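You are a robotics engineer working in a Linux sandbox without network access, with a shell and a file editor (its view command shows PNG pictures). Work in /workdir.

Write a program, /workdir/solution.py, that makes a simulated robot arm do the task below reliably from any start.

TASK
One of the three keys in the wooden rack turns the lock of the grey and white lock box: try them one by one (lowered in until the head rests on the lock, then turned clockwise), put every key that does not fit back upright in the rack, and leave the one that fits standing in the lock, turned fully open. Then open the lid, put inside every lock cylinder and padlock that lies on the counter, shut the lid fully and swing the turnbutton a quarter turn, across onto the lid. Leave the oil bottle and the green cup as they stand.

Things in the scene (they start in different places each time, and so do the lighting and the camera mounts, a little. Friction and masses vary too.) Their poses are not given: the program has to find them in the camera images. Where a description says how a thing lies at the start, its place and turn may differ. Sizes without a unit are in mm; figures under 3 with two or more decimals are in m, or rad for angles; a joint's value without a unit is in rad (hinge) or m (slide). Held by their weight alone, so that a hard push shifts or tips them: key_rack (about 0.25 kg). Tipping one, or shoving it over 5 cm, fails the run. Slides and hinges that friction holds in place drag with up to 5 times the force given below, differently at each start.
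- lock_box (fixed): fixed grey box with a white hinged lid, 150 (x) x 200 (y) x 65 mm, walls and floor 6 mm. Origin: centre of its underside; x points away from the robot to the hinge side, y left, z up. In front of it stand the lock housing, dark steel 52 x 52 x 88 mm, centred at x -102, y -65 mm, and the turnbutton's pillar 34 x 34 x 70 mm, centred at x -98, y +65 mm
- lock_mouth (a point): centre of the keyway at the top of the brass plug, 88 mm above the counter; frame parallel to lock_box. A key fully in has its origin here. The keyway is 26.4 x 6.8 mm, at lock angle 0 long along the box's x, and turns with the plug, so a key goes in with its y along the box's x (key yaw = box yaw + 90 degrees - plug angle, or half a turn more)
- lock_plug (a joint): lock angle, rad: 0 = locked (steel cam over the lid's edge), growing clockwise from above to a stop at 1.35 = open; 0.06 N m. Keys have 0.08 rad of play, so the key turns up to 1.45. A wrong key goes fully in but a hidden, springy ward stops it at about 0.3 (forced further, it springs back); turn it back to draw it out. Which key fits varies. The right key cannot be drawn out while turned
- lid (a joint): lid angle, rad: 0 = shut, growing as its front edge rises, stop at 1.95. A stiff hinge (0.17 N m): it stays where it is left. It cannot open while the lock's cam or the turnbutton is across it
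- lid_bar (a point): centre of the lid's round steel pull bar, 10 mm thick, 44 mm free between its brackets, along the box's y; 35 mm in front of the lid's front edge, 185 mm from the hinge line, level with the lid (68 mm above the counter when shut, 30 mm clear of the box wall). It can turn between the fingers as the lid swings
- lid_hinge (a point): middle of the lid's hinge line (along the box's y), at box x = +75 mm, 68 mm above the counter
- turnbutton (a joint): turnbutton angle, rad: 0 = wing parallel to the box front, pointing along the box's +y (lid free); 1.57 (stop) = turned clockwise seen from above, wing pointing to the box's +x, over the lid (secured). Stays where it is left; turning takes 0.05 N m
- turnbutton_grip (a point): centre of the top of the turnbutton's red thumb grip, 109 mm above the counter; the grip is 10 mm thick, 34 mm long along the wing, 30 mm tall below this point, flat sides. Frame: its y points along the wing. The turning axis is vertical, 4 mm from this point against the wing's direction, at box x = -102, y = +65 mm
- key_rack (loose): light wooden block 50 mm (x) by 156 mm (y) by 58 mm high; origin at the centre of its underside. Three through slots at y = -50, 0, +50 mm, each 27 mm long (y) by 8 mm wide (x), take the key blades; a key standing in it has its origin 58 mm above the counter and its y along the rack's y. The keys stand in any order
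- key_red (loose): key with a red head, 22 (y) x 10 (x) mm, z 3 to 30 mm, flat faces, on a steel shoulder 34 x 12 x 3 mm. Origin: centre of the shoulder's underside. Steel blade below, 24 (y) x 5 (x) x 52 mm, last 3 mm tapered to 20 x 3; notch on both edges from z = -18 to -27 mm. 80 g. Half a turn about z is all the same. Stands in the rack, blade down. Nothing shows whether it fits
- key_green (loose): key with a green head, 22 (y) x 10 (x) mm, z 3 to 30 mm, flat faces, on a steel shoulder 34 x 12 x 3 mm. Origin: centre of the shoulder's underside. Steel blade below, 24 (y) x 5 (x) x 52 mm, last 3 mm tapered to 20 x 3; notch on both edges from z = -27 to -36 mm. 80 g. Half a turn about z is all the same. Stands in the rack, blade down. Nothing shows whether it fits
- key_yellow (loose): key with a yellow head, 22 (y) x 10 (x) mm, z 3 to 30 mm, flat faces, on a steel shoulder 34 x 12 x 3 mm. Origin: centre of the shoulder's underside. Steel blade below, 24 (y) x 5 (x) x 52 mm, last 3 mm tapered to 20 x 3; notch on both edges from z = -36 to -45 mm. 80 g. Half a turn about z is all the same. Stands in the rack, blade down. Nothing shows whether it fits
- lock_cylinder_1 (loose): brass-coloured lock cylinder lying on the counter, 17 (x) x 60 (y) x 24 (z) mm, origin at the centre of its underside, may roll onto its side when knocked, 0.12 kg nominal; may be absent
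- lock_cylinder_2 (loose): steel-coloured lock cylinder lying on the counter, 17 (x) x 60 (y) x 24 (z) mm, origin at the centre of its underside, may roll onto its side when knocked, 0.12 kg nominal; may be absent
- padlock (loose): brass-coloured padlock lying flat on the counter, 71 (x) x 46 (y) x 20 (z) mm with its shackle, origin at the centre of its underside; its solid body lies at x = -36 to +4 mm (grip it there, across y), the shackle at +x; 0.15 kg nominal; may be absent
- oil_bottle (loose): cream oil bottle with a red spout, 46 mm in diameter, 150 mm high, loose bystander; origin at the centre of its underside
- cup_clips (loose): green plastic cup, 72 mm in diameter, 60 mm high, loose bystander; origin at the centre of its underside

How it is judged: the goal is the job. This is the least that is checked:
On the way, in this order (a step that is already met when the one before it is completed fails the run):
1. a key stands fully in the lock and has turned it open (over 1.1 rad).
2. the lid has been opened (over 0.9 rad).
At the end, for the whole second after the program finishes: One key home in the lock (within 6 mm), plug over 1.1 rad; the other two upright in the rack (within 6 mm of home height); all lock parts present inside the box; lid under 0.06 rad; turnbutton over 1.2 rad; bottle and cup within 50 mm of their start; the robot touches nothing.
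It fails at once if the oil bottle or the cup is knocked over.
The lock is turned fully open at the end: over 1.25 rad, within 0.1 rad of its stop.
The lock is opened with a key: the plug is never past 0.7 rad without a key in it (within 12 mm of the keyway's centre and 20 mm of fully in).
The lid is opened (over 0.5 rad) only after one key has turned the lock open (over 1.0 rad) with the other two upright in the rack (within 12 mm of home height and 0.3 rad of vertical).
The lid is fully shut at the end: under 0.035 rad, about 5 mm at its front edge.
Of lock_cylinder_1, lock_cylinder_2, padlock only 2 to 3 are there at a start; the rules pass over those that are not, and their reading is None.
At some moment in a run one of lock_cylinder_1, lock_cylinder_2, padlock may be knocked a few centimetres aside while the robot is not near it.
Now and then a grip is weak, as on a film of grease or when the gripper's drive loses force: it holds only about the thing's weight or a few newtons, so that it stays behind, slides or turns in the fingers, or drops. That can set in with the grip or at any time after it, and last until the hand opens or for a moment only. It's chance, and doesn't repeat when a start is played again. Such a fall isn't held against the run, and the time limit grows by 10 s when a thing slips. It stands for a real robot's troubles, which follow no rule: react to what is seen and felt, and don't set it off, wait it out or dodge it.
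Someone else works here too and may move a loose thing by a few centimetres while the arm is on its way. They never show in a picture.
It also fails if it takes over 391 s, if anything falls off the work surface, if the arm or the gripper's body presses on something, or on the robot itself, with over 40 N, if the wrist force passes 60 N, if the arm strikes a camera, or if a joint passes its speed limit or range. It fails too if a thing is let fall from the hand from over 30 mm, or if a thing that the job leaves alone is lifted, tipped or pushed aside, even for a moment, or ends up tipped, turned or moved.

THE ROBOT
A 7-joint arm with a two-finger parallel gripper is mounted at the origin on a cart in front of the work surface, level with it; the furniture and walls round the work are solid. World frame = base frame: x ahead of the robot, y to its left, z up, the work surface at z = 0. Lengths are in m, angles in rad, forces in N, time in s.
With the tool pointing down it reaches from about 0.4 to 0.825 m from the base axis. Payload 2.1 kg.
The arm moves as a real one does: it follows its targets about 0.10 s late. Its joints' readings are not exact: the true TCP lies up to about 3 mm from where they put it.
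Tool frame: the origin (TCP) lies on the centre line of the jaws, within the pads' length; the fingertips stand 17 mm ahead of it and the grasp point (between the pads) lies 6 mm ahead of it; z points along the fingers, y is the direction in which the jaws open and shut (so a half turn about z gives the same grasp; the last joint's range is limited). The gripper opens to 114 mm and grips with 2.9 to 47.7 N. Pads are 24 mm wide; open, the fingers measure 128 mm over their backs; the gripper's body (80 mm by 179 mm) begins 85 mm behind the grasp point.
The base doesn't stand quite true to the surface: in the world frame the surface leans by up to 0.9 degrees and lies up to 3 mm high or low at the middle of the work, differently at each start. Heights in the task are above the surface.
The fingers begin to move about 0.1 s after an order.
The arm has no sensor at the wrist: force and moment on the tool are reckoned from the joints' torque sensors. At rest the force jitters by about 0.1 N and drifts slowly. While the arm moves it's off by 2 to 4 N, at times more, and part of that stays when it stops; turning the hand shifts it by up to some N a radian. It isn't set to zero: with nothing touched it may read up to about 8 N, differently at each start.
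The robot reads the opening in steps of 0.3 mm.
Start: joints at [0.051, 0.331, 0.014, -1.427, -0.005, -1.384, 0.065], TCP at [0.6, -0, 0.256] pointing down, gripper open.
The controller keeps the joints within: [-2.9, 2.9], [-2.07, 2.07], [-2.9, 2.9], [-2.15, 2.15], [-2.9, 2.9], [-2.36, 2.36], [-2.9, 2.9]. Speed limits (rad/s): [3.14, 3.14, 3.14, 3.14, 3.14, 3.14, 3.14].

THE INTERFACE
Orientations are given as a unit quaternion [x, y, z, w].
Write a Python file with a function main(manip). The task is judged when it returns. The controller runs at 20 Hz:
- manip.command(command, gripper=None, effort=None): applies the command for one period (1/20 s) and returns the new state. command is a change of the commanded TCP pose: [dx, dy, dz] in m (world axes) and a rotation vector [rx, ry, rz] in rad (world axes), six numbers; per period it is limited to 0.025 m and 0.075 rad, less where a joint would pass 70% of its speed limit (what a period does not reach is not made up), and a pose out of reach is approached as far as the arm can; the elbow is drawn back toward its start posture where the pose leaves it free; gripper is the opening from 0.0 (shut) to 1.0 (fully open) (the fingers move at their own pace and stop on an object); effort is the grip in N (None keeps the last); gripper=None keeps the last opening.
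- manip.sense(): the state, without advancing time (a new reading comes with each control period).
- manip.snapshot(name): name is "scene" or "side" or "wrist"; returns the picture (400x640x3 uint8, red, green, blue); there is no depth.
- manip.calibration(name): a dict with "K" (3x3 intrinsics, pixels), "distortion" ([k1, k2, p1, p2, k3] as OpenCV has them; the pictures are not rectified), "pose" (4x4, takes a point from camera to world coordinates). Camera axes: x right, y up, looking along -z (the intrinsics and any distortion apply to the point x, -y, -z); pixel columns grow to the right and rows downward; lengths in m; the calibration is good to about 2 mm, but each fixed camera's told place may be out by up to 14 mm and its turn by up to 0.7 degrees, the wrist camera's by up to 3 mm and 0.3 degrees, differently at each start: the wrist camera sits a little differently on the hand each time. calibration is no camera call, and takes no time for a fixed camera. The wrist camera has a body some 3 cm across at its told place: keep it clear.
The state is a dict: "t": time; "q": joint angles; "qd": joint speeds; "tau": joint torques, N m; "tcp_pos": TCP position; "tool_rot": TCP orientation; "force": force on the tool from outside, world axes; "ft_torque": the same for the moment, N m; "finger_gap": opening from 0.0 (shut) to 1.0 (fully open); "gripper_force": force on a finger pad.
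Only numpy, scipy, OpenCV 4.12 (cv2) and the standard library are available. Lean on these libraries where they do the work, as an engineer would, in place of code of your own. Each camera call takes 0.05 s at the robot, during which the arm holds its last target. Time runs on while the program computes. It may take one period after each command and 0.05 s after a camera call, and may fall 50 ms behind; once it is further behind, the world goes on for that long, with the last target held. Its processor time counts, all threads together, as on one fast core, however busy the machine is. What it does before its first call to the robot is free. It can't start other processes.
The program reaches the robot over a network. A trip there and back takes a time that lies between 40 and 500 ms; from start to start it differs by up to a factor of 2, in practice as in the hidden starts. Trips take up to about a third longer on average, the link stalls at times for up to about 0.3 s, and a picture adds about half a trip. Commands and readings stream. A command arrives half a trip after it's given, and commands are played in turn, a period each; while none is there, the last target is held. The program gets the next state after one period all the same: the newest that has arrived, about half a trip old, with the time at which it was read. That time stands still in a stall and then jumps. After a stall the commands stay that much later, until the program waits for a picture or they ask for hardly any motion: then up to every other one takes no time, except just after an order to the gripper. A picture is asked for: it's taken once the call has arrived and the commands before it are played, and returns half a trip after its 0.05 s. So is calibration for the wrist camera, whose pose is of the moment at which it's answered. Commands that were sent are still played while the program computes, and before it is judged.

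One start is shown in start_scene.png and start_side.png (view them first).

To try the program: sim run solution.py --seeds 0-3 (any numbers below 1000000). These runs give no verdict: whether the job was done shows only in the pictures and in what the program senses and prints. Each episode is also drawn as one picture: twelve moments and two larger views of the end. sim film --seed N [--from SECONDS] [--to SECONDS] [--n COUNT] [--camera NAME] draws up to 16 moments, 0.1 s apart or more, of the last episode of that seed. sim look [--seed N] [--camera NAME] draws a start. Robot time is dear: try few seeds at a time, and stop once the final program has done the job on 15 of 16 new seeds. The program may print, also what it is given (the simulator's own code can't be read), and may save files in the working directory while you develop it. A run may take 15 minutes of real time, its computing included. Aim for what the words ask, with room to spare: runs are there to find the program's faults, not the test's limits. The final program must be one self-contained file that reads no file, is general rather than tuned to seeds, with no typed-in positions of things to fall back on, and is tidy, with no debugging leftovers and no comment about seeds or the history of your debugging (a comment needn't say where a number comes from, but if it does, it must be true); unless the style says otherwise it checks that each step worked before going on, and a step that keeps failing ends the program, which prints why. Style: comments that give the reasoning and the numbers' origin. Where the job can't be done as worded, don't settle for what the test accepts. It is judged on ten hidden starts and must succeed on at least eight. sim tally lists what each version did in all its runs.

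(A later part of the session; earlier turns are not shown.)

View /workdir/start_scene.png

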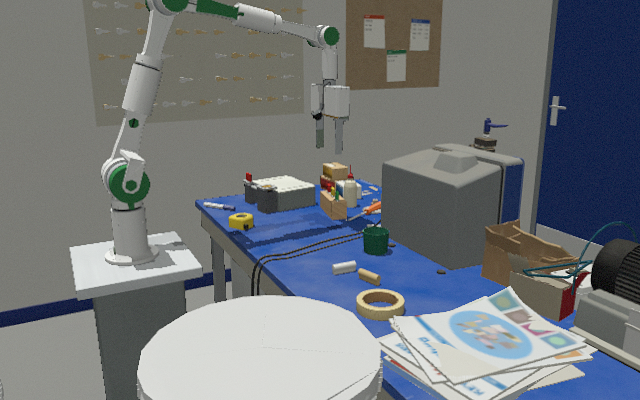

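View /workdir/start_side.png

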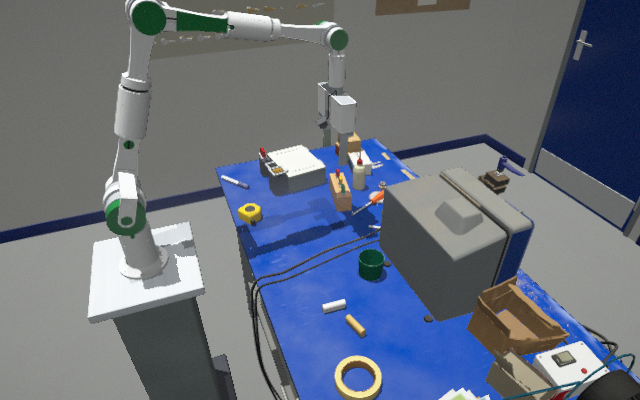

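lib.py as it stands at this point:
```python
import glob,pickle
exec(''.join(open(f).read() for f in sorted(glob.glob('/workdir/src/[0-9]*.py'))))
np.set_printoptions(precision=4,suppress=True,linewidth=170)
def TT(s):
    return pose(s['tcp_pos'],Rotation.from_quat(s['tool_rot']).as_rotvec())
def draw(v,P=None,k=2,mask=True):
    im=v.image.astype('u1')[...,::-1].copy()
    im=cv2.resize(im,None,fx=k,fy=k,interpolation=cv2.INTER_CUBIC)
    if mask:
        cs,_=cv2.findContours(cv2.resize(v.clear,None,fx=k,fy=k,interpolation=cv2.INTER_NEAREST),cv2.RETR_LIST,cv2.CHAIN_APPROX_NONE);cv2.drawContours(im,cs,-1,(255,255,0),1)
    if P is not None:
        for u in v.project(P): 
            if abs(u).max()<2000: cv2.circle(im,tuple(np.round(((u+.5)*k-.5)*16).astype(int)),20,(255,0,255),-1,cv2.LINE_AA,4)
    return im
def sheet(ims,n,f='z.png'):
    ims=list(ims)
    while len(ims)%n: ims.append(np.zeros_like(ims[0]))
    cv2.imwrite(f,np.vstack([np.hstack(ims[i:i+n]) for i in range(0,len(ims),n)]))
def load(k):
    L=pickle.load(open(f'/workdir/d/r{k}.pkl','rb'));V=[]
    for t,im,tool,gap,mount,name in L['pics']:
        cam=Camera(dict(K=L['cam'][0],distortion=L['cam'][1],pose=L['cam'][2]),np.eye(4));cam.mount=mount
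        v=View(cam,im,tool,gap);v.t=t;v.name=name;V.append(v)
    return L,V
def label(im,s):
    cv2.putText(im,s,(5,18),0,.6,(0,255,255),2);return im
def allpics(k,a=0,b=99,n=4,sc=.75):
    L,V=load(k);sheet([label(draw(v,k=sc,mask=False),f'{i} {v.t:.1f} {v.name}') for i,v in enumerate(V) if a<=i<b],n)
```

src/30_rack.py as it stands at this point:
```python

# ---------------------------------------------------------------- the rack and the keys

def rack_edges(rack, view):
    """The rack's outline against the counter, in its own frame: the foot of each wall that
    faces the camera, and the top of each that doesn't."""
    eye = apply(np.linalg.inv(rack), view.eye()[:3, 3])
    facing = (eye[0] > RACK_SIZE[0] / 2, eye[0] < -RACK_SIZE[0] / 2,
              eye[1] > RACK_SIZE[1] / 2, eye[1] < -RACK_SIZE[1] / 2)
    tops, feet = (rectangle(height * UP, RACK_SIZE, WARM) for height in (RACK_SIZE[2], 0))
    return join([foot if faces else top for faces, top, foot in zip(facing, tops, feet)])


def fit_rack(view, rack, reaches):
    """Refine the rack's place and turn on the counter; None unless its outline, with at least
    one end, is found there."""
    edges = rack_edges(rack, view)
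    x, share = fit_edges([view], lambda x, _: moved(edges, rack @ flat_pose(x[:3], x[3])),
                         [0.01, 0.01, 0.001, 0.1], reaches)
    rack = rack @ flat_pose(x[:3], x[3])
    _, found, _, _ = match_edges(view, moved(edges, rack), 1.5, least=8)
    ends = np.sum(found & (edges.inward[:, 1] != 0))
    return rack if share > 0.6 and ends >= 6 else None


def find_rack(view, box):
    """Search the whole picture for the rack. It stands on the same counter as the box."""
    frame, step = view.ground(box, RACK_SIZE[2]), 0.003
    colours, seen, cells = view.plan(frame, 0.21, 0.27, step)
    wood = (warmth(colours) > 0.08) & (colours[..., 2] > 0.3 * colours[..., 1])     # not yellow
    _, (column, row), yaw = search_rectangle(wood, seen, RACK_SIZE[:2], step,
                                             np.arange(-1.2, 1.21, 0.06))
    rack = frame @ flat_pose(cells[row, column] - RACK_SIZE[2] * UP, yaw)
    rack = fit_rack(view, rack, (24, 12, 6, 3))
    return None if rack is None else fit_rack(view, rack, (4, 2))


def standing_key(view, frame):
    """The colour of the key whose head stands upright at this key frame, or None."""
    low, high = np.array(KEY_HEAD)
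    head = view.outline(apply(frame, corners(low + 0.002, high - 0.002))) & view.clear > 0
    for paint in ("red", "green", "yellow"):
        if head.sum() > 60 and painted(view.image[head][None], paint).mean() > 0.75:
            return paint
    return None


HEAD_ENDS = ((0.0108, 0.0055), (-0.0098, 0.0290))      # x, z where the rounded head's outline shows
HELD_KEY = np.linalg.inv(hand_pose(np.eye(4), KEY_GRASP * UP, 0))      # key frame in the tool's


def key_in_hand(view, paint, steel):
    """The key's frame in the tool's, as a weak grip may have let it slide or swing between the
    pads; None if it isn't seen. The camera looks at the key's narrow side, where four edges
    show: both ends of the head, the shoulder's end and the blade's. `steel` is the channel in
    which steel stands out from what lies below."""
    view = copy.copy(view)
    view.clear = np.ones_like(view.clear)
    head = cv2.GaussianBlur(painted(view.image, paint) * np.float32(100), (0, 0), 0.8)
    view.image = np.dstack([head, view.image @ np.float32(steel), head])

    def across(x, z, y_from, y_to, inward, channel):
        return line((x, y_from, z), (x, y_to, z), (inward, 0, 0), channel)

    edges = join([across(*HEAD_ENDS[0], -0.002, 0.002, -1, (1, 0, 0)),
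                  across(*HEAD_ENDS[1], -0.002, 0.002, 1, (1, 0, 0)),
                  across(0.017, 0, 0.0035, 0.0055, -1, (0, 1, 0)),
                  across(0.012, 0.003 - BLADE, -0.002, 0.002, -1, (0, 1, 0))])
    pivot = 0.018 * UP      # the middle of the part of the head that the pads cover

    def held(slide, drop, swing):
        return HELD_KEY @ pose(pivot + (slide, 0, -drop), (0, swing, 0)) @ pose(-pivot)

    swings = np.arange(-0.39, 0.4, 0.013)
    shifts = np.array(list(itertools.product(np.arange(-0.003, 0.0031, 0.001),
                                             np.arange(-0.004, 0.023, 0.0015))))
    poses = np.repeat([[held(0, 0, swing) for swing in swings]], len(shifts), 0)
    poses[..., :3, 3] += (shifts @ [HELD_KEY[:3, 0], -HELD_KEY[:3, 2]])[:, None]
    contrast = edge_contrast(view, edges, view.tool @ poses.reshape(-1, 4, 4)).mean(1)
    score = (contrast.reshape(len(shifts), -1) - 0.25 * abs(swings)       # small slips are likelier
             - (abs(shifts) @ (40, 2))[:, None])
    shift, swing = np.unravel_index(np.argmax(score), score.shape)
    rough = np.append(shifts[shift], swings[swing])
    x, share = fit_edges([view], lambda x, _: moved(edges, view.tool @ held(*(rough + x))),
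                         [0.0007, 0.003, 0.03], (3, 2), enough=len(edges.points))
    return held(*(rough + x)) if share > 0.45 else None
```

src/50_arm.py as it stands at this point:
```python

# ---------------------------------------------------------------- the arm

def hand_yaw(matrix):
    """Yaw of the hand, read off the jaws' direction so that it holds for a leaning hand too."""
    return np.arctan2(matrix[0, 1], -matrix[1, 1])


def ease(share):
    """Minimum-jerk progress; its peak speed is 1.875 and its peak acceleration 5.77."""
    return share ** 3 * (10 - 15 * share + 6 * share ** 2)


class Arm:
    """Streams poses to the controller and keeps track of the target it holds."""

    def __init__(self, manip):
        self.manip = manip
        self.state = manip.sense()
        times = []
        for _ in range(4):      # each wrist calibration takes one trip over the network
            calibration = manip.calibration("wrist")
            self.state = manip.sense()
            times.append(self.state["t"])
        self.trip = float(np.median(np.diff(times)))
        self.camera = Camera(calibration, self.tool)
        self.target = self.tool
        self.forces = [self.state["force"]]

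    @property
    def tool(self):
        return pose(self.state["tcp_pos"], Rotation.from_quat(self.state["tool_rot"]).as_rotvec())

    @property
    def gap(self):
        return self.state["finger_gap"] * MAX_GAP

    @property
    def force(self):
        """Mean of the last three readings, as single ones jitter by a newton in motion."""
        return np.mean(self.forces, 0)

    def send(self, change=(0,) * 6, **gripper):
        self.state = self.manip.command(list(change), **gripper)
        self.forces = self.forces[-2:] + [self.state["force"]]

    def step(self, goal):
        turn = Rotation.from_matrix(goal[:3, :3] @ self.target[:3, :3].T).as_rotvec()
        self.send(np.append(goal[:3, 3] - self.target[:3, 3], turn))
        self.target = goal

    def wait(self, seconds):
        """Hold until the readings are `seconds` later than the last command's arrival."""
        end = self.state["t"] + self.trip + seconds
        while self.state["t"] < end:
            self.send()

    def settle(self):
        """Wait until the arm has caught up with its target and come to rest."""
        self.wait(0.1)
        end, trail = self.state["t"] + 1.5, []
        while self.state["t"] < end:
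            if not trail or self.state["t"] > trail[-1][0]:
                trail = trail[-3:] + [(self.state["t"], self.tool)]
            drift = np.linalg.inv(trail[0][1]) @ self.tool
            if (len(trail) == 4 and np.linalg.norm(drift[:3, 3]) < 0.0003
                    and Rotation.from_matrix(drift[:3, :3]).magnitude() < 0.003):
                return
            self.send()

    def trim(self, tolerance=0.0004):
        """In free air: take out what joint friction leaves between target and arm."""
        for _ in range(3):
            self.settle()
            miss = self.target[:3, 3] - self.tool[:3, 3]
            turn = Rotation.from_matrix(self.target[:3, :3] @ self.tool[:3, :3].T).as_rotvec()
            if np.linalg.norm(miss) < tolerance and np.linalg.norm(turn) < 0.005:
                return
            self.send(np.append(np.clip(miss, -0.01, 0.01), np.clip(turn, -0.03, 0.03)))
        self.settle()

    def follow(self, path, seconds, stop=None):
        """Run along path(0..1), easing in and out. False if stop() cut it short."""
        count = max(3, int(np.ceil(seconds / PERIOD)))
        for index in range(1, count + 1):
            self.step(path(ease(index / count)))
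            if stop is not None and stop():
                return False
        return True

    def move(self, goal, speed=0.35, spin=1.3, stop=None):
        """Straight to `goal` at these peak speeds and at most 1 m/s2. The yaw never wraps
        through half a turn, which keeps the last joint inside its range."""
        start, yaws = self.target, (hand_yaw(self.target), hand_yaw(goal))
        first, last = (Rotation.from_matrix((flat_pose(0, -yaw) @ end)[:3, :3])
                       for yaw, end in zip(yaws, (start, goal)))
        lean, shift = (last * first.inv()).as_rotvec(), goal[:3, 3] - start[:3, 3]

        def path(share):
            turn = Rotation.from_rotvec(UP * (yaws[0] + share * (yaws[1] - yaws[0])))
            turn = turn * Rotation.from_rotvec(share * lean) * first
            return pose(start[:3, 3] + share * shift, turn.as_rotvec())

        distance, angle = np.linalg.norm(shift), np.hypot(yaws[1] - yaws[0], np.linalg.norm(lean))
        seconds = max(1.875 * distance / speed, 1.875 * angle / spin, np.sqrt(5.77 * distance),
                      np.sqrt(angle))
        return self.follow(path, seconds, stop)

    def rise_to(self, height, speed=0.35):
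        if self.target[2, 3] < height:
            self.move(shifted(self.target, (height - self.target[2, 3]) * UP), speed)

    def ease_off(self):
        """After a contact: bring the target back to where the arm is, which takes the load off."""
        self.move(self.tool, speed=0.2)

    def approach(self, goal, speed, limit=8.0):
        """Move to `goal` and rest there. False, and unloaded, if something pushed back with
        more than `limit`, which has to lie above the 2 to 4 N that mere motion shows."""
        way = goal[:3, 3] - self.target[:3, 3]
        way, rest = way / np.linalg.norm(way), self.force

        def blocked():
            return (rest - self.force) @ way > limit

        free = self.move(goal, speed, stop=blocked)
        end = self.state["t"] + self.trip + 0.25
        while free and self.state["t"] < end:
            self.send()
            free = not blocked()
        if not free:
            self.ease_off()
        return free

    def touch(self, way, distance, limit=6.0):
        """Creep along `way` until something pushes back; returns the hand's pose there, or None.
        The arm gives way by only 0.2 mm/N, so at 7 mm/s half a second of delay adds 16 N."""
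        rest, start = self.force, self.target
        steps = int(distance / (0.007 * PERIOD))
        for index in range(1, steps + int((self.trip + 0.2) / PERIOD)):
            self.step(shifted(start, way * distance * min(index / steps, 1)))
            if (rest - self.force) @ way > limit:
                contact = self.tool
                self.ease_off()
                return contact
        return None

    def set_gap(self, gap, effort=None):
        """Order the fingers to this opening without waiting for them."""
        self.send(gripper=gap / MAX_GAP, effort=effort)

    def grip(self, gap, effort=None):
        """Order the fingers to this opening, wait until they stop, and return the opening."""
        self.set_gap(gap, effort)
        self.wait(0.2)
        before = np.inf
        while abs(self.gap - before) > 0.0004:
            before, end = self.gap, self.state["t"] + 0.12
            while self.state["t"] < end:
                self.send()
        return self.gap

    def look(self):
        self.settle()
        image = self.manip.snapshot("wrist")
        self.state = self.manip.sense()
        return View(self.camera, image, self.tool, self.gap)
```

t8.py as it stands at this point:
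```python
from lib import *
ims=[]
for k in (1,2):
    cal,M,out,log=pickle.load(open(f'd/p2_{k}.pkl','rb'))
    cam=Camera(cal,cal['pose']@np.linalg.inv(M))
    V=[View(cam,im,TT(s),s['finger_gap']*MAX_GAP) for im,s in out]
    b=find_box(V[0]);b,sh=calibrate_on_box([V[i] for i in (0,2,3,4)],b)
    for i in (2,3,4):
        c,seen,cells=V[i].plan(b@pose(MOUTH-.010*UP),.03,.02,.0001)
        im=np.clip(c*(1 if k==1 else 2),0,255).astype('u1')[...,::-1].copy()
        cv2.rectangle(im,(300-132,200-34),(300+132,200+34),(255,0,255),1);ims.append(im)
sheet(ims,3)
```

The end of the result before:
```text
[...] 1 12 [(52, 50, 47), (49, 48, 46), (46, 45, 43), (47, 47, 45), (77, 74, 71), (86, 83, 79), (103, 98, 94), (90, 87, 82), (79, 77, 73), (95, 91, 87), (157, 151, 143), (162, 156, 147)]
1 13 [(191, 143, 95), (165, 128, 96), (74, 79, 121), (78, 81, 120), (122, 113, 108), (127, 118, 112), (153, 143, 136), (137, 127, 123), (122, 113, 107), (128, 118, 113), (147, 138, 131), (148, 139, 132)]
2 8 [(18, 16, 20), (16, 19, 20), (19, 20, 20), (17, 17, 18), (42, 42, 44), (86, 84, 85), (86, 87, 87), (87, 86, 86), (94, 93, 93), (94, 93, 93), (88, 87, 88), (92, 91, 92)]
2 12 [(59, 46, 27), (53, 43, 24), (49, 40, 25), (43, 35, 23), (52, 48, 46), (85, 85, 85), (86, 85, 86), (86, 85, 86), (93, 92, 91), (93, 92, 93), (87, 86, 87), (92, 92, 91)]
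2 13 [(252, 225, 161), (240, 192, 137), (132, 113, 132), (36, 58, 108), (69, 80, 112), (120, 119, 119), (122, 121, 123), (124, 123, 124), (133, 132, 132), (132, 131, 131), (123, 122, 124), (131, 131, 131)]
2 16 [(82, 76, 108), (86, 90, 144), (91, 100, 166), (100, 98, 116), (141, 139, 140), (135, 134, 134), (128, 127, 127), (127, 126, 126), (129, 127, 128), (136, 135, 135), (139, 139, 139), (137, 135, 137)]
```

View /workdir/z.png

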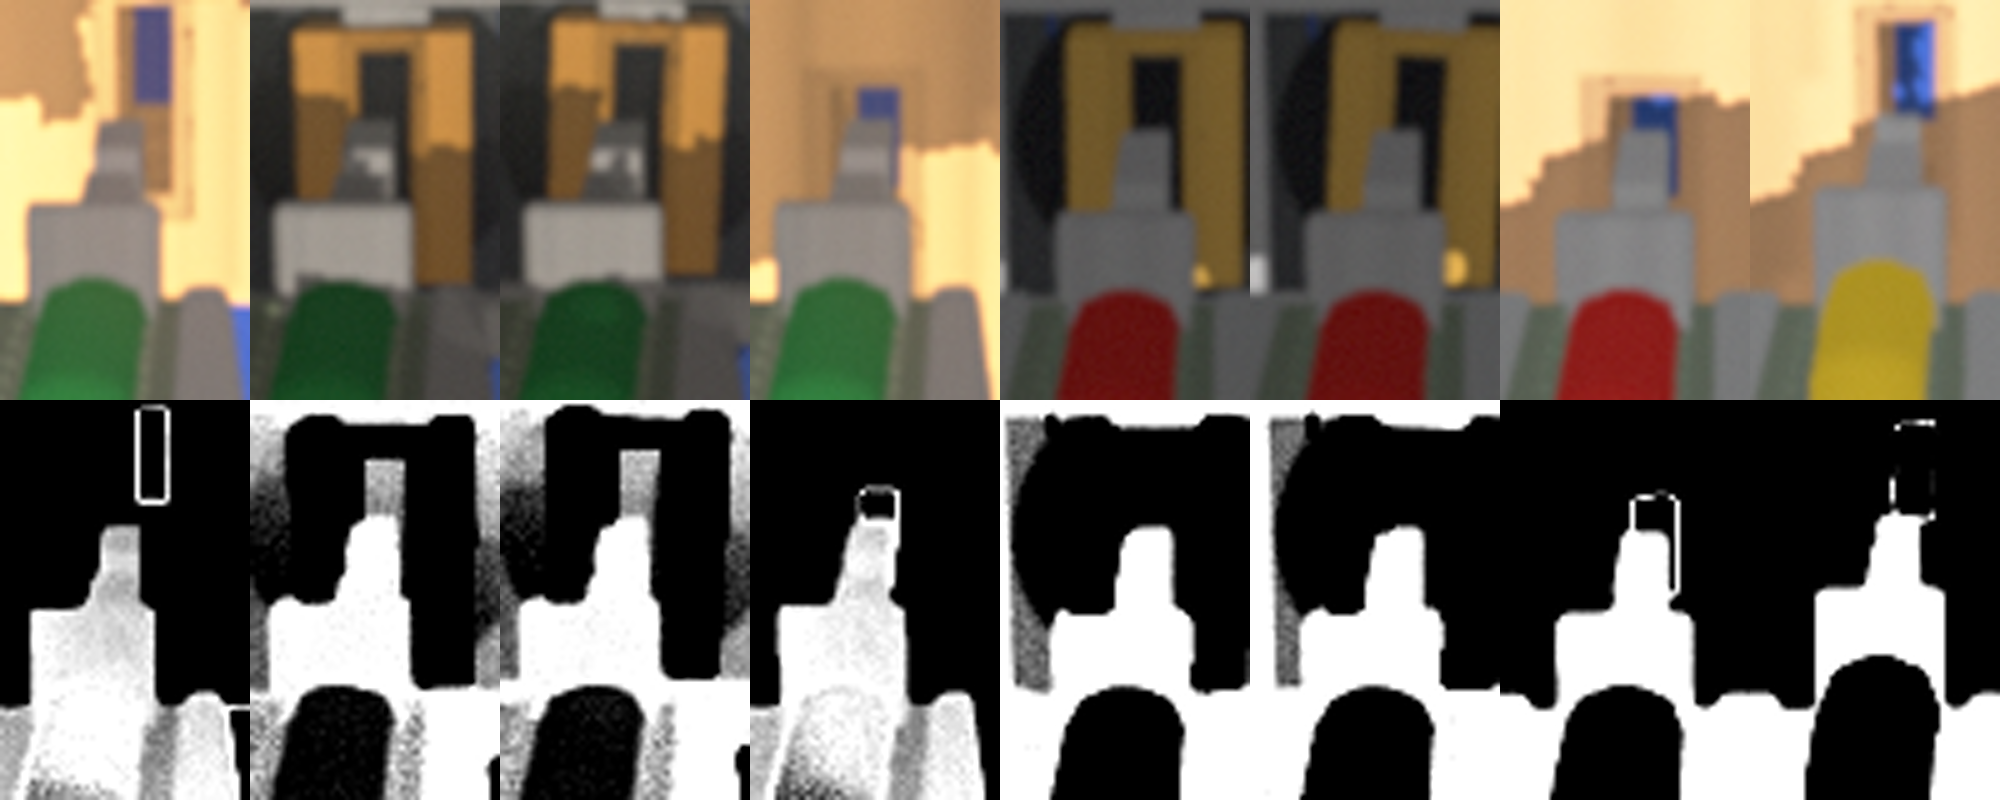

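```bash
cd /workdir; python3 - <<'E'
s=open('src/30_rack.py').read()
a=s.index('HEAD_ENDS = ');
s=s[:a]+'''HELD_KEY = np.linalg.inv(hand_pose(np.eye(4), KEY_GRASP * UP, 0))      # key frame in the tool's
# The camera looks at a held key's narrow side. Three edges show: both ends of the rounded head
# (x and z measured in wrist pictures) in the first channel, the blade's end in the second.
HELD_EDGES = join([line((x, -0.002, z), (x, 0.002, z), (-np.sign(x), 0, 0), channel)
                   for x, z, channel in ((0.0113, 0.0055, (1, 0, 0)), (-0.0098, 0.029, (1, 0, 0)),
                                         (0.012, 0.003 - BLADE, (0, 1, 0)))])


def key_in_hand(view, paint):
    """The key's frame in the tool's, as a weak grip may have let it slide or swing between the
    pads; None if it isn't seen. Wood or brass has to lie behind the blade's end: against those,
    steel stands out by its colour, whatever shadows fall on either."""
    view = copy.copy(view)
    view.clear = np.ones_like(view.clear)
    head = cv2.GaussianBlur(painted(view.image, paint) * np.float32(100), (0, 0), 0.8)
    view.image = np.dstack([head, -300 * np.clip(warmth(view.image), 0.04, 0.3), head])
    pivot = 0.018 * UP      # the middle of the part of the head that the pads cover

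    def held(slide, drop, swing):
        return HELD_KEY @ pose(pivot + (slide, 0, -drop), (0, swing, 0)) @ pose(-pivot)

    swings = np.arange(-0.39, 0.4, 0.013)
    shifts = np.array(list(itertools.product(np.arange(-0.003, 0.0031, 0.001),
                                             np.arange(-0.004, 0.023, 0.0015))))
    poses = np.repeat([[held(0, 0, swing) for swing in swings]], len(shifts), 0)
    poses[..., :3, 3] += (shifts @ [HELD_KEY[:3, 0], -HELD_KEY[:3, 2]])[:, None]
    contrast = edge_contrast(view, HELD_EDGES, view.tool @ poses.reshape(-1, 4, 4)).mean(1)
    score = (contrast.reshape(len(shifts), -1) - 0.25 * abs(swings)       # small slips are likelier
             - (abs(shifts) @ (40, 2))[:, None])
    shift, swing = np.unravel_index(np.argmax(score), score.shape)
    rough = np.append(shifts[shift], swings[swing])
    x, share = fit_edges([view], lambda x, _: moved(HELD_EDGES, view.tool @ held(*(rough + x))),
                         [0.0007, 0.003, 0.03], (3, 2), enough=len(HELD_EDGES.points))
    return held(*(rough + x)) if share > 0.5 else None

'''
open('src/30_rack.py','w').write(s)

s=open('src/50_arm.py').read()
a=s.index('    def trim(');b=s.index('    def follow(')
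s=s[:a]+s[b:]
a=s.index('    def ease_off(');b=s.index('    def set_gap(')
s=s[:a]+'''    def feel(self, way, distance, limit=7.0, creep=0.0, stop=None):
        """Go `distance` along `way`, the last `creep` of it extra slowly, until something pushes
        back with `limit` (above the 2 to 4 N that mere motion shows) or stop() holds. Then
        takes the load off and returns how far it came; None if the way was free.
        The arm's stiffness measured 4.5 N/mm, so the speed is such that it overshoots by at
        most 6 mm before news of a contact takes effect, and it halts while the link stalls."""
        start, origin, rest = self.target, self.tool[:3, 3], self.force
        speed = 0.006 / (1.2 * self.trip + 0.1)
        done, stale, end = 0.0, 0, np.inf
        while self.state["t"] < end:
            pace = speed * (0.4 if distance - done <= creep else 1)
            done = min(done + (pace * PERIOD if stale < 2 else 0), distance)
            before = self.state["t"]
            self.step(shifted(start, way * done))
            stale = stale + 1 if self.state["t"] == before else 0
            if (rest - self.force) @ way > limit or (stop is not None and stop()):
                reached = (self.tool[:3, 3] - origin) @ way
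                for share in (0.5, 1):
                    self.step(shifted(start, way * (done + share * (reached - 0.0008 - done))))
                return reached
            if done == distance:
                end = min(end, self.state["t"] + self.trip + 0.2)
        return None

'''+s[b:]
a=s.index('    def look(')
s=s[:a]+'''    def look(self):
        """A wrist picture from rest, in free air. The arm then stands on the controller's
        target, to about 0.5 mm, so this also corrects the record of that target: gradually,
        or at once if it is far out, as at the start."""
        self.settle()
        image = self.manip.snapshot("wrist")
        self.state = self.manip.sense()
        miss = np.linalg.inv(self.target) @ self.tool
        shift, turn = miss[:3, 3], Rotation.from_matrix(miss[:3, :3]).as_rotvec()
        gain = 1.0 if np.linalg.norm(shift) > 0.002 or np.linalg.norm(turn) > 0.02 else 0.25
        self.target = self.target @ pose(gain * shift, gain * turn)
        return View(self.camera, image, self.tool, self.gap)

'''
open('src/50_arm.py','w').write(s)
E
cat > src/40_parts.py <<'E'

# ---------------------------------------------------------------- the lock parts

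# A part's frame lies on the counter under the place to grip it, x along a cylinder or towards
# the padlock's shackle. `width` is across that.
Part = namedtuple("Part", "name frame width")
# What else a picture shows on the counter, as world xy points: small things, which only the
# fingers could meet, and big ones, which are taken to be tall.
Clutter = namedtuple("Clutter", "low tall")
CYLINDER_LENGTH = 0.060
PART_MIDDLE = 0.012         # half the parts' height


def opened(mask, cells):
    disc = cv2.getStructuringElement(cv2.MORPH_ELLIPSE, (cells, cells))
    return cv2.morphologyEx(mask.astype(np.uint8), cv2.MORPH_OPEN, disc)


def find_parts(view, counter, known):
    """The lock parts and the clutter in a picture; `known` lists corner points of things to
    pass over. Parts are told by the size of their patch on the blue counter. Whatever is
    thinner than 10 mm (cables, hex keys, the padlock's shackle) is rubbed out first."""
    frame, step = view.ground(counter, PART_MIDDLE), 0.0015
    view = copy.copy(view)
    view.image = view.image.copy()
    for points in known:
        view.image[view.outline(points) > 0] = (0, 0, 255)
    colours, seen, cells = view.plan(frame, 0.21, 0.32, step)
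    green = colours[..., 1] > 1.15 * np.maximum(colours[..., 0], 0.87 * colours[..., 2])
    things, warm = (not_blue(colours) | green) & seen, warmth(colours) > 0.1
    rim = cv2.dilate((~seen).astype(np.uint8), np.ones((3, 3)), borderValue=1) > 0
    metal = things & ~green & ~painted(colours, "red") & ~painted(colours, "yellow")
    parts = []
    for mask in (metal, metal & warm, metal & ~warm):       # by colour, for parts that touch
        count, labels, stats, _ = cv2.connectedComponentsWithStats(opened(mask, 7))
        for label in range(1, count):
            area = stats[label, cv2.CC_STAT_AREA] * step ** 2
            if not 6e-4 < area < 32e-4 or (rim & (labels == label)).any():
                continue
            patch = labels == label
            centre, size, turn = cv2.minAreaRect(np.float32(cells[patch][:, :2] * 1000))
            centre, size = np.append(centre, 0) / 1000, np.array(size) / 1000 + step
            yaw = np.radians(turn) + (np.pi / 2 if size[1] > size[0] else 0)
            brass = np.median(warmth(colours[patch])) > 0.07
            if area < 0.78 * size.prod():
                continue
            if 0.053 < size.max() < 0.074 and 0.014 < size.min() < 0.032:
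                name, width = "brass cylinder" if brass else "steel cylinder", size.min()
            elif 0.036 < size.min() and size.max() < 0.058:
                # The shackle reaches 20 to 51 mm from the body's centre, on one of four sides.
                near = cells[things & ~patch & ~warm] - centre
                sides = yaw + np.pi / 2 * np.arange(4)
                votes = [np.sum((abs(local[:, 0] - 0.039) < 0.012) & (abs(local[:, 1]) < 0.018))
                         for local in (apply(flat_pose(0, -side), near) for side in sides)]
                if max(votes) * step ** 2 < 1.5e-4:
                    continue
                name, width, yaw = "padlock", 0.046, sides[np.argmax(votes)]
            else:
                continue
            place = frame @ flat_pose(centre - PART_MIDDLE * UP, yaw)
            if all(apart(place, other.frame) > 0.015 for other in parts):
                parts.append(Part(name, place, width))
    big = opened(things & ~green & ~painted(colours, "yellow"), 23) > 0
    low, tall = (apply(frame, cells[::2, ::2][mask[::2, ::2]])[:, :2]
                 for mask in (opened(things, 7) > 0, big))
    for part in parts:
        tall = tall[np.linalg.norm(tall - part.frame[:2, 3], axis=1) > 0.04]
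    return parts, Clutter(low, tall)


def apart(first, second):
    return np.linalg.norm(first[:2, 3] - second[:2, 3])


# ---------------------------------------------------------------- choosing a grasp

def hand_points(gap):
    """Points on the fingers, and on the gripper's body and the camera, in the tool frame."""
    fingers = [(x, side * (gap / 2 + back * (0.007 + 0.12 * (TIP - z))), z)
               for x in (-0.012, 0, 0.012) for side in (-1, 1) for back in (0, 1)
               for z in np.linspace(TIP, -0.07, 8)]
    body = itertools.product(np.linspace(-0.04, 0.04, 5), np.linspace(-0.09, 0.09, 10),
                             (-0.079, -0.14))
    camera = corners((0.05, -0.008, -0.18), (0.087, 0.028, -0.143))
    return np.array(fingers), np.vstack([list(body), camera])


def clearance(points, solids, columns):
    """Least distance from the points to the solids (frame, low corner, high corner) and to
    the columns (tree of xy points, height); negative inside a solid."""
    least = np.inf
    for frame, low, high in solids:
        local = apply(np.linalg.inv(frame), points)
        least = min(least, np.maximum(np.subtract(low, local), local - high).max(1).min())
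    for tree, height in columns:
        under = points[points[:, 2] < height, :2]
        if len(under) and tree.n:
            least = min(least, tree.query(under, distance_upper_bound=0.03)[0].min() - 0.002)
    return least


Grasp = namedtuple("Grasp", "hand width gap lengthwise")


def plan_grasp(part, solids, clutter):
    """The grasp that leaves the hand most room, with the fingertips on the counter. Upright,
    centred and across the part is best; leaning, off centre or end to end only when crowded."""
    local = apply(np.linalg.inv(part.frame), np.c_[clutter.low, np.zeros(len(clutter.low))])
    half_length = 0.024 if part.name == "padlock" else CYLINDER_LENGTH / 2 + 0.007
    own = (abs(local[:, 0]) < half_length + 0.004) & (abs(local[:, 1]) < part.width / 2 + 0.005)
    floor = part.frame[2, 3]
    columns = [(cKDTree(clutter.low[~own]), floor + 0.04), (cKDTree(clutter.tall), floor + 0.25)]
    bearing = np.arctan2(part.frame[1, 3], part.frame[0, 3])
    turns = (0, np.pi) if part.name == "padlock" else (0, np.pi, np.pi / 2, -np.pi / 2)
    options = []
    for turn, lean, shift, spare in itertools.product(
            turns, ((0, 0), (0, 0.25), (0, -0.25), (0.15, 0), (-0.15, 0)),
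            (0, 0.01, -0.01), (0.022, 0.011)):
        lengthwise = abs(turn) == np.pi / 2
        width = CYLINDER_LENGTH if lengthwise else part.width
        hand = (hand_pose(part.frame, (shift, 0, 0), turn) @ pose((0, 0, 0), (*lean, 0))
                @ pose(-TIP * UP))
        twist = abs(hand_yaw(hand) - bearing)       # the last joint's angle, near enough
        if twist < 2.6 and not (lengthwise and shift):
            options.append((1.5 * lengthwise + 4 * abs(lean[1]) + 10 * abs(lean[0])
                            + 50 * abs(shift) + 0.3 * (spare < 0.02) + 0.1 * twist,
                            Grasp(hand, width, width + spare, lengthwise)))
    best = (np.inf, None, None)
    for cost, grasp in sorted(options, key=lambda option: option[0]):
        if cost >= best[0]:
            break
        fingers, body = (clearance(apply(grasp.hand, points), solids, columns)
                         for points in hand_points(grasp.gap))
        cost += 400 * (max(0.005 - fingers, 0) + max(0.014 - body, 0))
        if cost < best[0]:
            best = (cost, grasp, min(fingers, body))
    return best[1:]

E
cat > src/60_job.py <<'E'

# ---------------------------------------------------------------- the job

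# Viewpoints (TCP, fingers down) that between them cover the part of the counter in reach.
LEFT_VIEW, MIDDLE_VIEW = (0.53, 0.23, 0.30), (0.57, 0.02, 0.28)
SURVEY_VIEWS = ((0.47, 0.0, 0.30), (0.47, -0.30, 0.30))
WORK_AREA = ((0.37, -0.55), (0.70, 0.45))       # low and high corner; beyond lie the edges
KEY_HOVER = 0.025           # blade's end above an opening: more than a key can slide and be held
CARRY_HEIGHT = 0.17         # TCP with a lock part: the gripper's body clears the open lid
SAFE_HEIGHT = 0.29          # TCP with the fingertips above the lid's bar at any angle
LID_OPEN = 1.85             # leaning back enough to leave room for the camera over the box
ATTEMPTS = 4


class Job:
    def __init__(self, manip):
        self.arm = Arm(manip)
        self.box = self.rack = None
        self.lock_angle = self.lid = 0.0
        self.slots = {}             # colour of a key -> its slot in the rack
        self.held = HELD_KEY
        self.stowed = []            # where parts were put in the box

    def say(self, text):
        print(f"[{self.arm.state['t']:5.1f} s] {text}")

    def run(self):
        self.survey_box()
        self.survey_rack()
        self.unlock()
        self.swing_lid(LID_OPEN)
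        self.stow_parts()
        self.swing_lid(0.0)
        self.turn_button(np.pi / 2)
        self.say("done")

    def look_from(self, position):
        self.arm.move(hand_pose(np.eye(4), position, 0))
        return self.arm.look()

    # ------------------------------------------------------------ finding things

    def survey_box(self):
        """Find the box, and calibrate the camera's mount on it."""
        arm = self.arm
        for offset in ((0, 0, 0), (0.04, -0.05, 0.03), (-0.02, 0.06, 0.03)):
            views = [self.look_from(np.add(LEFT_VIEW, offset))]
            box = find_box(views[0])
            if box is not None:
                break
        else:
            raise Failure("the lock box was not found")
        for yaw in (-1.3, 0.0, 1.5):
            arm.move(hand_pose(box, MOUTH + 0.065 * UP, yaw))
            views.append(arm.look())
        self.box, share = calibrate_on_box(views, box)
        if share < 0.55:
            raise Failure(f"the box's edges fit the pictures badly ({share:.0%})")
        self.lock_angle = plug_angle(views[2], self.box, 0.0) or 0.0
        self.say(f"box at {self.box[:3, 3].round(3)}, yaw {yaw_of(self.box):.2f}")
        if (button_angle(views, self.box) or 0.0) > 0.6:        # would reach over the lid
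            self.turn_button(0.0)

    def survey_rack(self):
        """Find the rack from high up, and which key stands in which slot."""
        self.arm.rise_to(0.19)
        for offset in ((0, 0, 0), (-0.04, -0.06, 0.02), (0.0, 0.07, 0.02)):
            self.arm.move(hand_pose(np.eye(4), np.add(MIDDLE_VIEW, offset), np.pi / 2 * (offset[1] == 0)))
            view = self.arm.look()
            rack = find_rack(view, self.box)
            if rack is None:
                continue
            self.rack = rack
            if not self.slots:
                found = {standing_key(view, key_in_rack(rack, slot)): slot for slot in SLOTS}
                if None in found or len(found) < 3:
                    continue
                self.slots = found
            self.say(f"rack at {rack[:3, 3].round(3)}, yaw {yaw_of(rack):.2f}")
            return
        raise Failure("the rack with its keys was not found")

    def look_at_slot(self, paint, offset):
        """Go to `offset` from a key's place in the rack and measure the rack afresh, as someone
        may have moved it. Returns the picture."""
        for _ in range(ATTEMPTS):
            self.arm.move(hand_pose(key_in_rack(self.rack, self.slots[paint]), offset, 0))
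            view = self.arm.look()
            before, rack = self.rack, fit_rack(view, self.rack, (6, 3, 2))
            if rack is None:
                self.survey_rack()
                continue
            self.rack = rack
            if apart(before, rack) < 0.004:
                return view
        raise Failure("the rack can't be measured from close by")

    def look_at_lock(self):
        """From above the lock, with an empty hand: its angle, and the colour of the key in it."""
        self.arm.set_gap(0.07)
        self.arm.rise_to(apply(self.box, MOUTH)[2] + 0.075)
        for _ in range(2):
            guess = self.lock_angle
            self.arm.move(hand_pose(key_in_lock(self.box, guess), 0.075 * UP, 0))
            view = self.arm.look()
            angle = plug_angle(view, self.box, guess)
            self.lock_angle = 0.7 if angle is None else angle       # mid-range: all is in reach
            if abs(self.lock_angle - guess) < 0.3 and angle is not None:
                break
        if angle is None:
            raise Failure("the lock's plug can't be seen")
        return standing_key(view, key_in_lock(self.box, angle))

    # ------------------------------------------------------------ handling keys

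    def lost_key(self):
        return self.arm.gap < 0.006     # the head is 10 mm thick

    def check_held(self):
        if self.lost_key():
            raise Slipped

    def grasp_key(self, frame):
        """From above: close on the head of the key that stands at `frame`."""
        arm, above = self.arm, 0.026        # fingertips 3 mm over the head
        arm.set_gap(0.034)
        arm.move(hand_pose(frame, (KEY_GRASP + above) * UP, 0))
        arm.settle()
        reached = arm.feel(-frame[:3, 2], above)
        if reached is not None and reached < above - 0.006:
            raise Slipped
        if not 0.008 < arm.grip(0, MAX_GRIP) < 0.013:
            raise Slipped
        self.held = HELD_KEY

    def carry_key_to(self, frame, offset):
        """Move so that the held key's origin is at `offset` in `frame`, and the key upright."""
        self.arm.move(frame @ pose(offset) @ np.linalg.inv(self.held), stop=self.lost_key)
        self.check_held()

    def measure_held(self, view, paint):
        self.check_held()
        held = key_in_hand(view, paint)
        if held is not None:
            self.held = held
        slip = np.linalg.inv(HELD_KEY) @ self.held
        if np.linalg.norm(apply(slip, -BLADE * UP) + BLADE * UP) > 0.004:
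            self.say(f"the {paint} key has moved in the fingers: its end by "
                     f"{(1000 * (apply(slip, -BLADE * UP) + BLADE * UP)).round(1)} mm")

    def lower_key(self, frame):
        """From the hover: lower the held key until its shoulder rests at `frame`. Coming down in
        one go keeps the joints from reversing, where their friction would throw the blade
        aside. False, and back at the hover, if it is stopped short."""
        arm, above, beyond = self.arm, BLADE + 0.006, 0.005
        self.carry_key_to(frame, above * UP)
        arm.settle()
        reached = arm.feel(-frame[:3, 2], above + beyond, creep=2 * beyond, stop=self.lost_key)
        self.check_held()
        if reached is not None and reached > above - beyond:
            return True
        self.say("the key stopped short" if reached else "the key found no seat")
        self.draw_key(frame)
        return False

    def draw_key(self, frame):
        """Draw the held key up out of `frame`, to the hover. A notch can catch on an edge, so
        pull gently, and after a catch try a little to the side."""
        arm = self.arm
        for aside in (-0.0006, 0.0012, -0.0012, 0.0):
            left = BLADE - apply(np.linalg.inv(frame), (arm.target @ self.held)[:3, 3])[2] - 0.005
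            caught = left > 0 and arm.feel(frame[:3, 2], left, 12.0, stop=self.lost_key) is not None
            self.check_held()
            if not caught:
                arm.move(shifted(arm.target, (KEY_HOVER + 0.005 + min(left, 0)) * frame[:3, 2]))
                return
            self.say("the key caught on the way out")
            arm.move(shifted(arm.target, aside * frame[:3, 0] - 0.002 * frame[:3, 2]))
            arm.settle()
        raise Failure("the key can't be drawn out")

    # Where else to aim, along and across the blade, if a key is stopped short.
    RETRY_AIMS = ((0, 0, 0), (-0.0008, 0, 0), (0.0008, 0, 0), (0, 0.0012, 0), (0, -0.0012, 0))

    def put_in_lock(self, paint):
        for aim in self.RETRY_AIMS:
            # 8 mm to the side, the plug's brass lies behind the blade's end.
            self.carry_key_to(key_in_lock(self.box, self.lock_angle), (0, -0.008, BLADE + KEY_HOVER))
            view = self.arm.look()
            self.measure_held(view, paint)
            angle = plug_angle(view, self.box, self.lock_angle)
            self.lock_angle = self.lock_angle if angle is None else angle
            if self.lower_key(key_in_lock(self.box, self.lock_angle) @ pose(KEYWAY_AIM + aim)):
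                return
        raise Failure(f"the {paint} key doesn't go into the lock")

    def put_in_rack(self, paint):
        for aim in self.RETRY_AIMS:
            # 15 mm to the side, wood lies behind the blade's end.
            view = self.look_at_slot(paint, (0, 0.015, KEY_GRASP + BLADE + KEY_HOVER))
            self.measure_held(view, paint)
            if self.lower_key(key_in_rack(self.rack, self.slots[paint]) @ pose(np.multiply(aim, 2))):
                self.arm.grip(0.034)
                self.arm.set_gap(0.07)
                self.arm.move(shifted(self.arm.target, 0.05 * UP))
                return
        raise Failure(f"the {paint} key doesn't go back into the rack")

    def turn_key(self, angle, spin=0.8, stop=None):
        """Turn the seated key about the lock's axis, to this angle of the hand."""
        arm, axis = self.arm, key_in_lock(self.box, 0)
        start = np.linalg.inv(axis) @ arm.target
        turn = -angle - hand_yaw(start)
        return arm.follow(lambda share: axis @ flat_pose(0, share * turn) @ start,
                          max(1.875 * abs(turn) / spin, 0.4), stop)

    def try_key(self, firm):
        """With a key seated in the lock and held: turn it fully open (True), or find the ward in
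        the way and turn it back (False). At 0.5 rad of the hand the ward measured 0.8 to 1.1 N m
        more than at 0.2, where only the plug's friction acts; drift is about 0.2 N m."""
        arm = self.arm

        def torque_at(angle):
            self.turn_key(angle)
            arm.settle()
            return arm.state["ft_torque"][2]

        free = torque_at(max(0.2, self.lock_angle + 0.1))
        limit = 0.7 if firm else 0.45
        warded = self.lock_angle < 0.5 and torque_at(0.56 if firm else 0.5) - free > limit
        if not warded and not 0.008 < arm.gap < 0.0112:     # pried open with little torque
            raise Slipped
        if not warded and self.lock_angle < 0.5:
            warded = torque_at(0.7) - free > limit + 0.2
        if warded:
            self.turn_key(-0.1)         # past zero by the play, to bring the plug home
            self.turn_key(0.0)
            arm.settle()
            self.lock_angle = 0.0
            return False
        self.turn_key(1.5)      # stop 1.35, play up to 0.1, and the give of wrist and pads
        arm.settle()
        self.turn_key(1.42)
        self.lock_angle = 1.35
        return True

    def find_key(self, paint):
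        """After a slip: let go, and see where the key is."""
        self.say(f"the {paint} key has slipped")
        self.arm.grip(0.034)
        self.arm.rise_to(0.17)
        order = ["lock", "rack"]
        if apart(self.arm.tool, self.rack) < apart(self.arm.tool, key_in_lock(self.box, 0)):
            order.reverse()
        for place in order:
            if self.key_is_in(place, paint):
                self.say(f"it stands in the {place}")
                return place
        return "counter"

    def key_is_in(self, place, paint):
        """Look; the hand ends up open above that place."""
        if place == "lock":
            return self.look_at_lock() == paint
        self.arm.set_gap(0.07)
        if apart(self.arm.target, self.rack) > 0.07:
            self.arm.rise_to(0.16)
        view = self.look_at_slot(paint, 0.08 * UP)
        return standing_key(view, key_in_rack(self.rack, self.slots[paint])) == paint

    def settle_key(self, paint, firm):
        """Try one key, and leave it turned open in the lock (True) or upright in the rack.
        Whenever it slips, the work goes on from wherever it is then found."""
        arm, place, fits = self.arm, "rack", None
        for _ in range(2 * ATTEMPTS):
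            try:
                if place == "counter":
                    self.rescue_key(paint)
                    place = "rack"
                if place == "rack":
                    if not self.key_is_in("rack", paint):
                        raise Slipped
                    if fits is False:
                        return False
                    frame = key_in_rack(self.rack, self.slots[paint])
                    self.grasp_key(frame)
                    arm.move(shifted(arm.target, (BLADE + 0.035) * frame[:3, 2]), speed=0.12)
                    arm.rise_to(apply(self.box, MOUTH)[2] + KEY_GRASP + BLADE + KEY_HOVER)
                    self.check_held()
                    self.put_in_lock(paint)
                    slip = np.linalg.inv(HELD_KEY) @ self.held
                    if abs(slip[2, 3]) > 0.005 or abs(slip[0, 2]) > 0.05:   # too poor a hold to turn
                        arm.grip(0.034)
                        place = "lock"
                if place == "lock":
                    self.grasp_key(key_in_lock(self.box, self.lock_angle))
                fits = self.try_key(firm)
                if fits:
                    arm.grip(0.034)
                    if self.look_at_lock() == paint and self.lock_angle > 1.3:
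                        return True
                    raise Slipped
                self.draw_key(key_in_lock(self.box, 0))
                self.put_in_rack(paint)
                place = "rack"
            except Slipped:
                place = self.find_key(paint)
        raise Failure(f"the {paint} key keeps slipping")

    def unlock(self):
        for firm in (False, True):      # a second round turns harder, in case the plug is stiff
            for paint in sorted(self.slots, key=self.slots.get, reverse=True):
                if self.settle_key(paint, firm):
                    self.say(f"the {paint} key fits: lock open at {self.lock_angle:.2f} rad")
                    return
                self.say(f"the {paint} key doesn't fit and is back in the rack")
        raise Failure("none of the keys turns the lock")

    def rescue_key(self, paint):
        raise Failure("key on the counter")

    # ------------------------------------------------------------ lid and turnbutton

    def look_at_lid(self):
        self.arm.rise_to(SAFE_HEIGHT)
        for x, y in ((0.6 * bar_point(self.lid)[0], 0.0), (0.0, -0.05)):
            self.arm.move(hand_pose(self.box, (x, y, SAFE_HEIGHT), np.pi / 2))
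            angle = lid_angle(self.arm.look(), self.box)
            if angle is not None:
                self.lid = angle
                return
        raise Failure("the lid can't be seen")

    def swing_lid(self, goal):
        """Take the lid by its bar along the hinge's arc. The hand stays upright, and a moderate
        grip lets the bar turn and creep between the pads instead of loading the hinge."""
        arm = self.arm
        end = goal or -0.015        # shutting: 3 mm further, so the lid is pressed home
        for _ in range(ATTEMPTS):
            start = self.lid
            arm.set_gap(0.03)
            above = hand_pose(self.box, bar_point(start) + 0.026 * UP, np.pi / 2)
            if start < 0.1:
                arm.rise_to(0.16)
            arm.move(shifted(above, max(arm.target[2, 3] - above[2, 3], 0) * UP))
            arm.move(above)
            arm.settle()
            if arm.feel(-self.box[:3, 2], 0.026) is None and 0.008 < arm.grip(0, 22.0) < 0.013:
                rest = arm.force

                def trouble():
                    return not 0.007 < arm.gap < 0.014 or np.linalg.norm(arm.force - rest) > 25

                def arc(share):
                    self.lid = start + share * (end - start)
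                    return hand_pose(self.box, bar_point(self.lid), np.pi / 2)

                if not arm.follow(arc, 1.0 + 2.2 * abs(end - start), trouble):
                    self.say("the lid's bar slipped or stuck")
                    arm.move(arm.tool)
                arm.settle()
            arm.grip(0.028)
            self.look_at_lid()
            self.say(f"lid at {self.lid:.3f} rad")
            if self.lid > goal - 0.1 if goal else self.lid < 0.02:
                return
        raise Failure("the lid doesn't open" if goal else "the lid doesn't shut")

    def turn_button(self, goal):
        arm, angle = self.arm, 0.0
        for _ in range(ATTEMPTS + 1):
            arm.set_gap(0.06)
            arm.rise_to(0.16)
            arm.move(hand_pose(self.box, BUTTON_AXIS + 0.05 * UP, np.pi / 2 - angle))
            angle = button_angle([arm.look()], self.box)
            if angle is None:
                raise Failure("the turnbutton can't be seen")
            self.say(f"turnbutton at {angle:.2f} rad")
            if abs(angle - goal) < 0.13:
                return
            arm.set_gap(0.034)
            arm.move(hand_pose(self.box, BUTTON_AXIS + 0.021 * UP, np.pi / 2 - angle))
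            arm.settle()
            # Down to where the fingertips cover 22 of the grip's 30 mm.
            if arm.feel(-self.box[:3, 2], 0.026) is None and 0.008 < arm.grip(0, 30.0) < 0.014:
                arm.move(arm.target @ flat_pose(0, goal + 0.02 - angle), spin=1.0)
                arm.settle()
                angle = goal
            arm.grip(0.034)
        raise Failure("the turnbutton doesn't turn")

    # ------------------------------------------------------------ the lock parts

    def solids(self):
        """The box with all that stands on it, and the rack with its keys."""
        return [(self.box, (-0.075, -0.1, 0), (0.08, 0.1, 0.068)),
                (self.box, (-0.128, -0.091, 0), (-0.075, -0.039, MOUTH[2])),
                (self.box, (-0.112, -0.082, 0), (-0.092, -0.048, MOUTH[2] + 0.03)),
                (self.box, (-0.119, 0.048, 0), (-0.075, 0.105, BUTTON_AXIS[2])),
                (self.box @ lid_frame(self.lid), (-0.115, -0.1, 0.063), (0.075, 0.1, 0.074)),
                (self.rack, (-0.025, -0.078, 0), (0.025, 0.078, RACK_SIZE[2])),
                (self.rack, (-0.006, -0.067, 0), (0.006, 0.067, RACK_SIZE[2] + 0.03))]

    def scan(self, position):
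        """The parts on the counter and the clutter, as seen from here."""
        view = self.look_from(position)
        if apart(view.tool, self.rack) < 0.15 and position[2] > 0.25:
            rack = find_rack(view, self.box)
            self.rack = self.rack if rack is None else rack
        known = [apply(frame, corners(np.subtract(low, 0.002), np.add(high, 0.002)))
                 for frame, low, high in self.solids()]
        parts, clutter = find_parts(view, self.box, known)
        low, high = np.array(WORK_AREA)
        return ([part for part in parts if np.all((low < part.frame[:2, 3]) & (part.frame[:2, 3] < high))],
                Clutter(clutter.low, clutter.tall[clutter.tall[:, 0] > low[0] + 0.03]))

    def survey_parts(self):
        self.arm.set_gap(MAX_GAP)
        self.arm.rise_to(SAFE_HEIGHT)
        parts, tall = [], []
        for position in SURVEY_VIEWS:
            found, clutter = self.scan(position)
            parts += [p for p in found if all(apart(p.frame, q.frame) > 0.03 for q in parts)]
            tall.append(clutter.tall)
        return parts[::-1], np.vstack(tall)

    def stow_parts(self):
        """Stow what is seen, then look again, until the counter is clear."""
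        for _ in range(ATTEMPTS + 1):
            parts, tall = self.survey_parts()
            self.say("on the counter: " + (", ".join(part.name for part in parts) or "nothing"))
            if not parts:
                if len(self.stowed) < 2:
                    raise Failure("fewer than two lock parts were found")
                return
            for part in parts:
                grasp = self.pick_part(part, tall)
                if grasp is not None:
                    self.place_part(*grasp)
        raise Failure("a lock part can't be stowed")

    def pick_part(self, seen, tall):
        """Look again from straight above the part, and pick it up. None if that fails."""
        arm = self.arm
        arm.set_gap(MAX_GAP)
        arm.rise_to(0.19)
        for _ in range(2):
            parts, clutter = self.scan((seen.frame[0, 3] - 0.045, seen.frame[1, 3] + 0.01, 0.19))
            part = min(parts, key=lambda part: apart(part.frame, seen.frame), default=None)
            if part is None or apart(part.frame, seen.frame) > 0.1:
                return None
            seen, stayed = part, apart(part.frame, seen.frame) < 0.02
            if stayed:
                break
        tall = tall[np.linalg.norm(tall - part.frame[:2, 3], axis=1) > 0.04]
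        grasp, room = plan_grasp(part, self.solids(), Clutter(clutter.low, np.vstack([tall, clutter.tall])))
        self.say(f"picking the {part.name} at {part.frame[:2, 3].round(3)}, {1000 * min(room, 0.03):.0f} mm clear")
        arm.set_gap(grasp.gap)
        arm.move(shifted(grasp.hand, (CARRY_HEIGHT - grasp.hand[2, 3]) * UP))
        above, beyond = 0.032, 0.008        # the counter's height here is only known to 5 mm
        arm.move(shifted(grasp.hand, above * UP))
        arm.settle()
        reached = arm.feel(-UP, above + beyond, limit=6.0, creep=2 * beyond)
        if reached is not None:
            arm.move(shifted(arm.target, 0.002 * UP))
        if reached is None or reached > above - beyond:
            width = arm.grip(0, 35.0)
            if abs(width - grasp.width) < 0.012:
                arm.rise_to(CARRY_HEIGHT, speed=0.25)
                return part, grasp, width
        self.say(f"missed the {part.name}")
        arm.grip(grasp.gap)
        arm.rise_to(CARRY_HEIGHT)
        return None

    def place_part(self, part, grasp, width):
        """Set the part down in the box. The jaws lie along the box's y, so the gripper's body
        passes between the lid and the key; the padlock takes the middle, cylinders the sides."""
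        arm = self.arm

        def dropped():
            return arm.gap < width - 0.008

        if part.name == "padlock":      # gripped 16 mm off its middle, with the shackle either way
            spots = [(-0.006 if grasp.hand[:3, 0] @ part.frame[:3, 0] < 0 else -0.025, 0.0)]
        elif grasp.lengthwise:
            spots = [(-0.035, 0.04), (-0.035, -0.04)]
        else:
            spots = [(-0.015, 0.057), (-0.015, -0.057)]
        spot = min(spots, key=lambda spot: sum(spot[1] * other[1] > 0 for other in self.stowed))
        above, beyond = 0.035, 0.008        # felt from above anything that may lie there
        rest = hand_pose(self.box, (*spot, BOX_FLOOR + TIP + 0.003), 0)
        if (arm.move(shifted(rest, (CARRY_HEIGHT - rest[2, 3]) * UP), speed=0.3, stop=dropped)
                and arm.move(shifted(rest, above * UP), speed=0.2, stop=dropped)):
            arm.settle()
            arm.feel(-UP, above + beyond, limit=6.0, creep=1.5 * beyond, stop=dropped)
        if dropped():
            self.say(f"the {part.name} slipped from the fingers")
        if not dropped() or apart(arm.tool, rest) < 0.04:
            self.stowed.append(spot)
        arm.grip(width + 0.012)
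        arm.rise_to(CARRY_HEIGHT)


def main(manip):
    job = Job(manip)
    try:
        job.run()
    except Failure as failure:
        job.say(f"giving up: {failure}")
E
cat > mk.sh <<'E'
cd /workdir; cat src/[0-9]*.py > solution.py; cat solution.py hook.py $1 > run.py
E
cat > t13.py <<'E'
from lib import *
import time
for k in (0,1,2):
    cal,M,out,log=pickle.load(open(f'd/p2_{k}.pkl','rb'))
    cam=Camera(cal,cal['pose']@np.linalg.inv(M))
    V=[View(cam,im,TT(s),s['finger_gap']*MAX_GAP) for im,s in out]
    b=find_box(V[0]);rack=find_rack(V[7],b)
    j=Job.__new__(Job);j.box=b;j.rack=rack;j.lid=0
    known = [apply(frame, corners(np.subtract(low, 0.002), np.add(high, 0.002))) for frame, low, high in j.solids()]
    for v in V[7:]:
        t=time.time();P,C=find_parts(v,b,known);print(k,round(time.time()-t,2),len(C.low),len(C.tall))
        for p in P:
            t=time.time();g,room=plan_grasp(p,j.solids(),C);print('  ',p.name,p.frame[:3,3],round(yaw_of(p.frame),2),round(p.width,4),g.hand[:3,2],g.gap,g.lengthwise,room,round(time.time()-t,2))
E
python3 t13.py
```

```text
0 0.03 1221 779
   brass cylinder [ 0.5155 -0.0186 -0.0004] 1.51 0.0202 [-0.0044 -0.0003 -1.    ] 0.08199999999999999 True 0.01617703882695387 0.02
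0 0.03 3723 2399
   brass cylinder [ 0.4928 -0.3724 -0.0002] 1.35 0.0181 [-0.0044 -0.0003 -1.    ] 0.04009518051147461 False 0.20707264508153672 0.01
1 0.03 1527 826
   brass cylinder [ 0.5619 -0.0947  0.0001] 2.93 0.0204 [ 0.0012  0.0015 -1.    ] 0.04242721366882324 False 0.03751476018863945 0.01
1 0.02 3968 2611
   brass cylinder [ 0.5601 -0.0943  0.0001] 2.94 0.0224 [ 0.0012  0.0015 -1.    ] 0.04438636779785156 False 0.03693167419051649 0.01
2 0.02 1794 782
2 0.02 3946 2466
   padlock [ 0.4363 -0.3515 -0.0039] 1.37 0.046 [ 0.0037  0.0029 -1.    ] 0.068 False 0.0178085265803255 0.0
   steel cylinder [ 0.522  -0.3494 -0.0036] 2.29 0.0204 [ 0.0037  0.0029 -1.    ] 0.04240848922729493 False 0.02714862992454447 0.01
```

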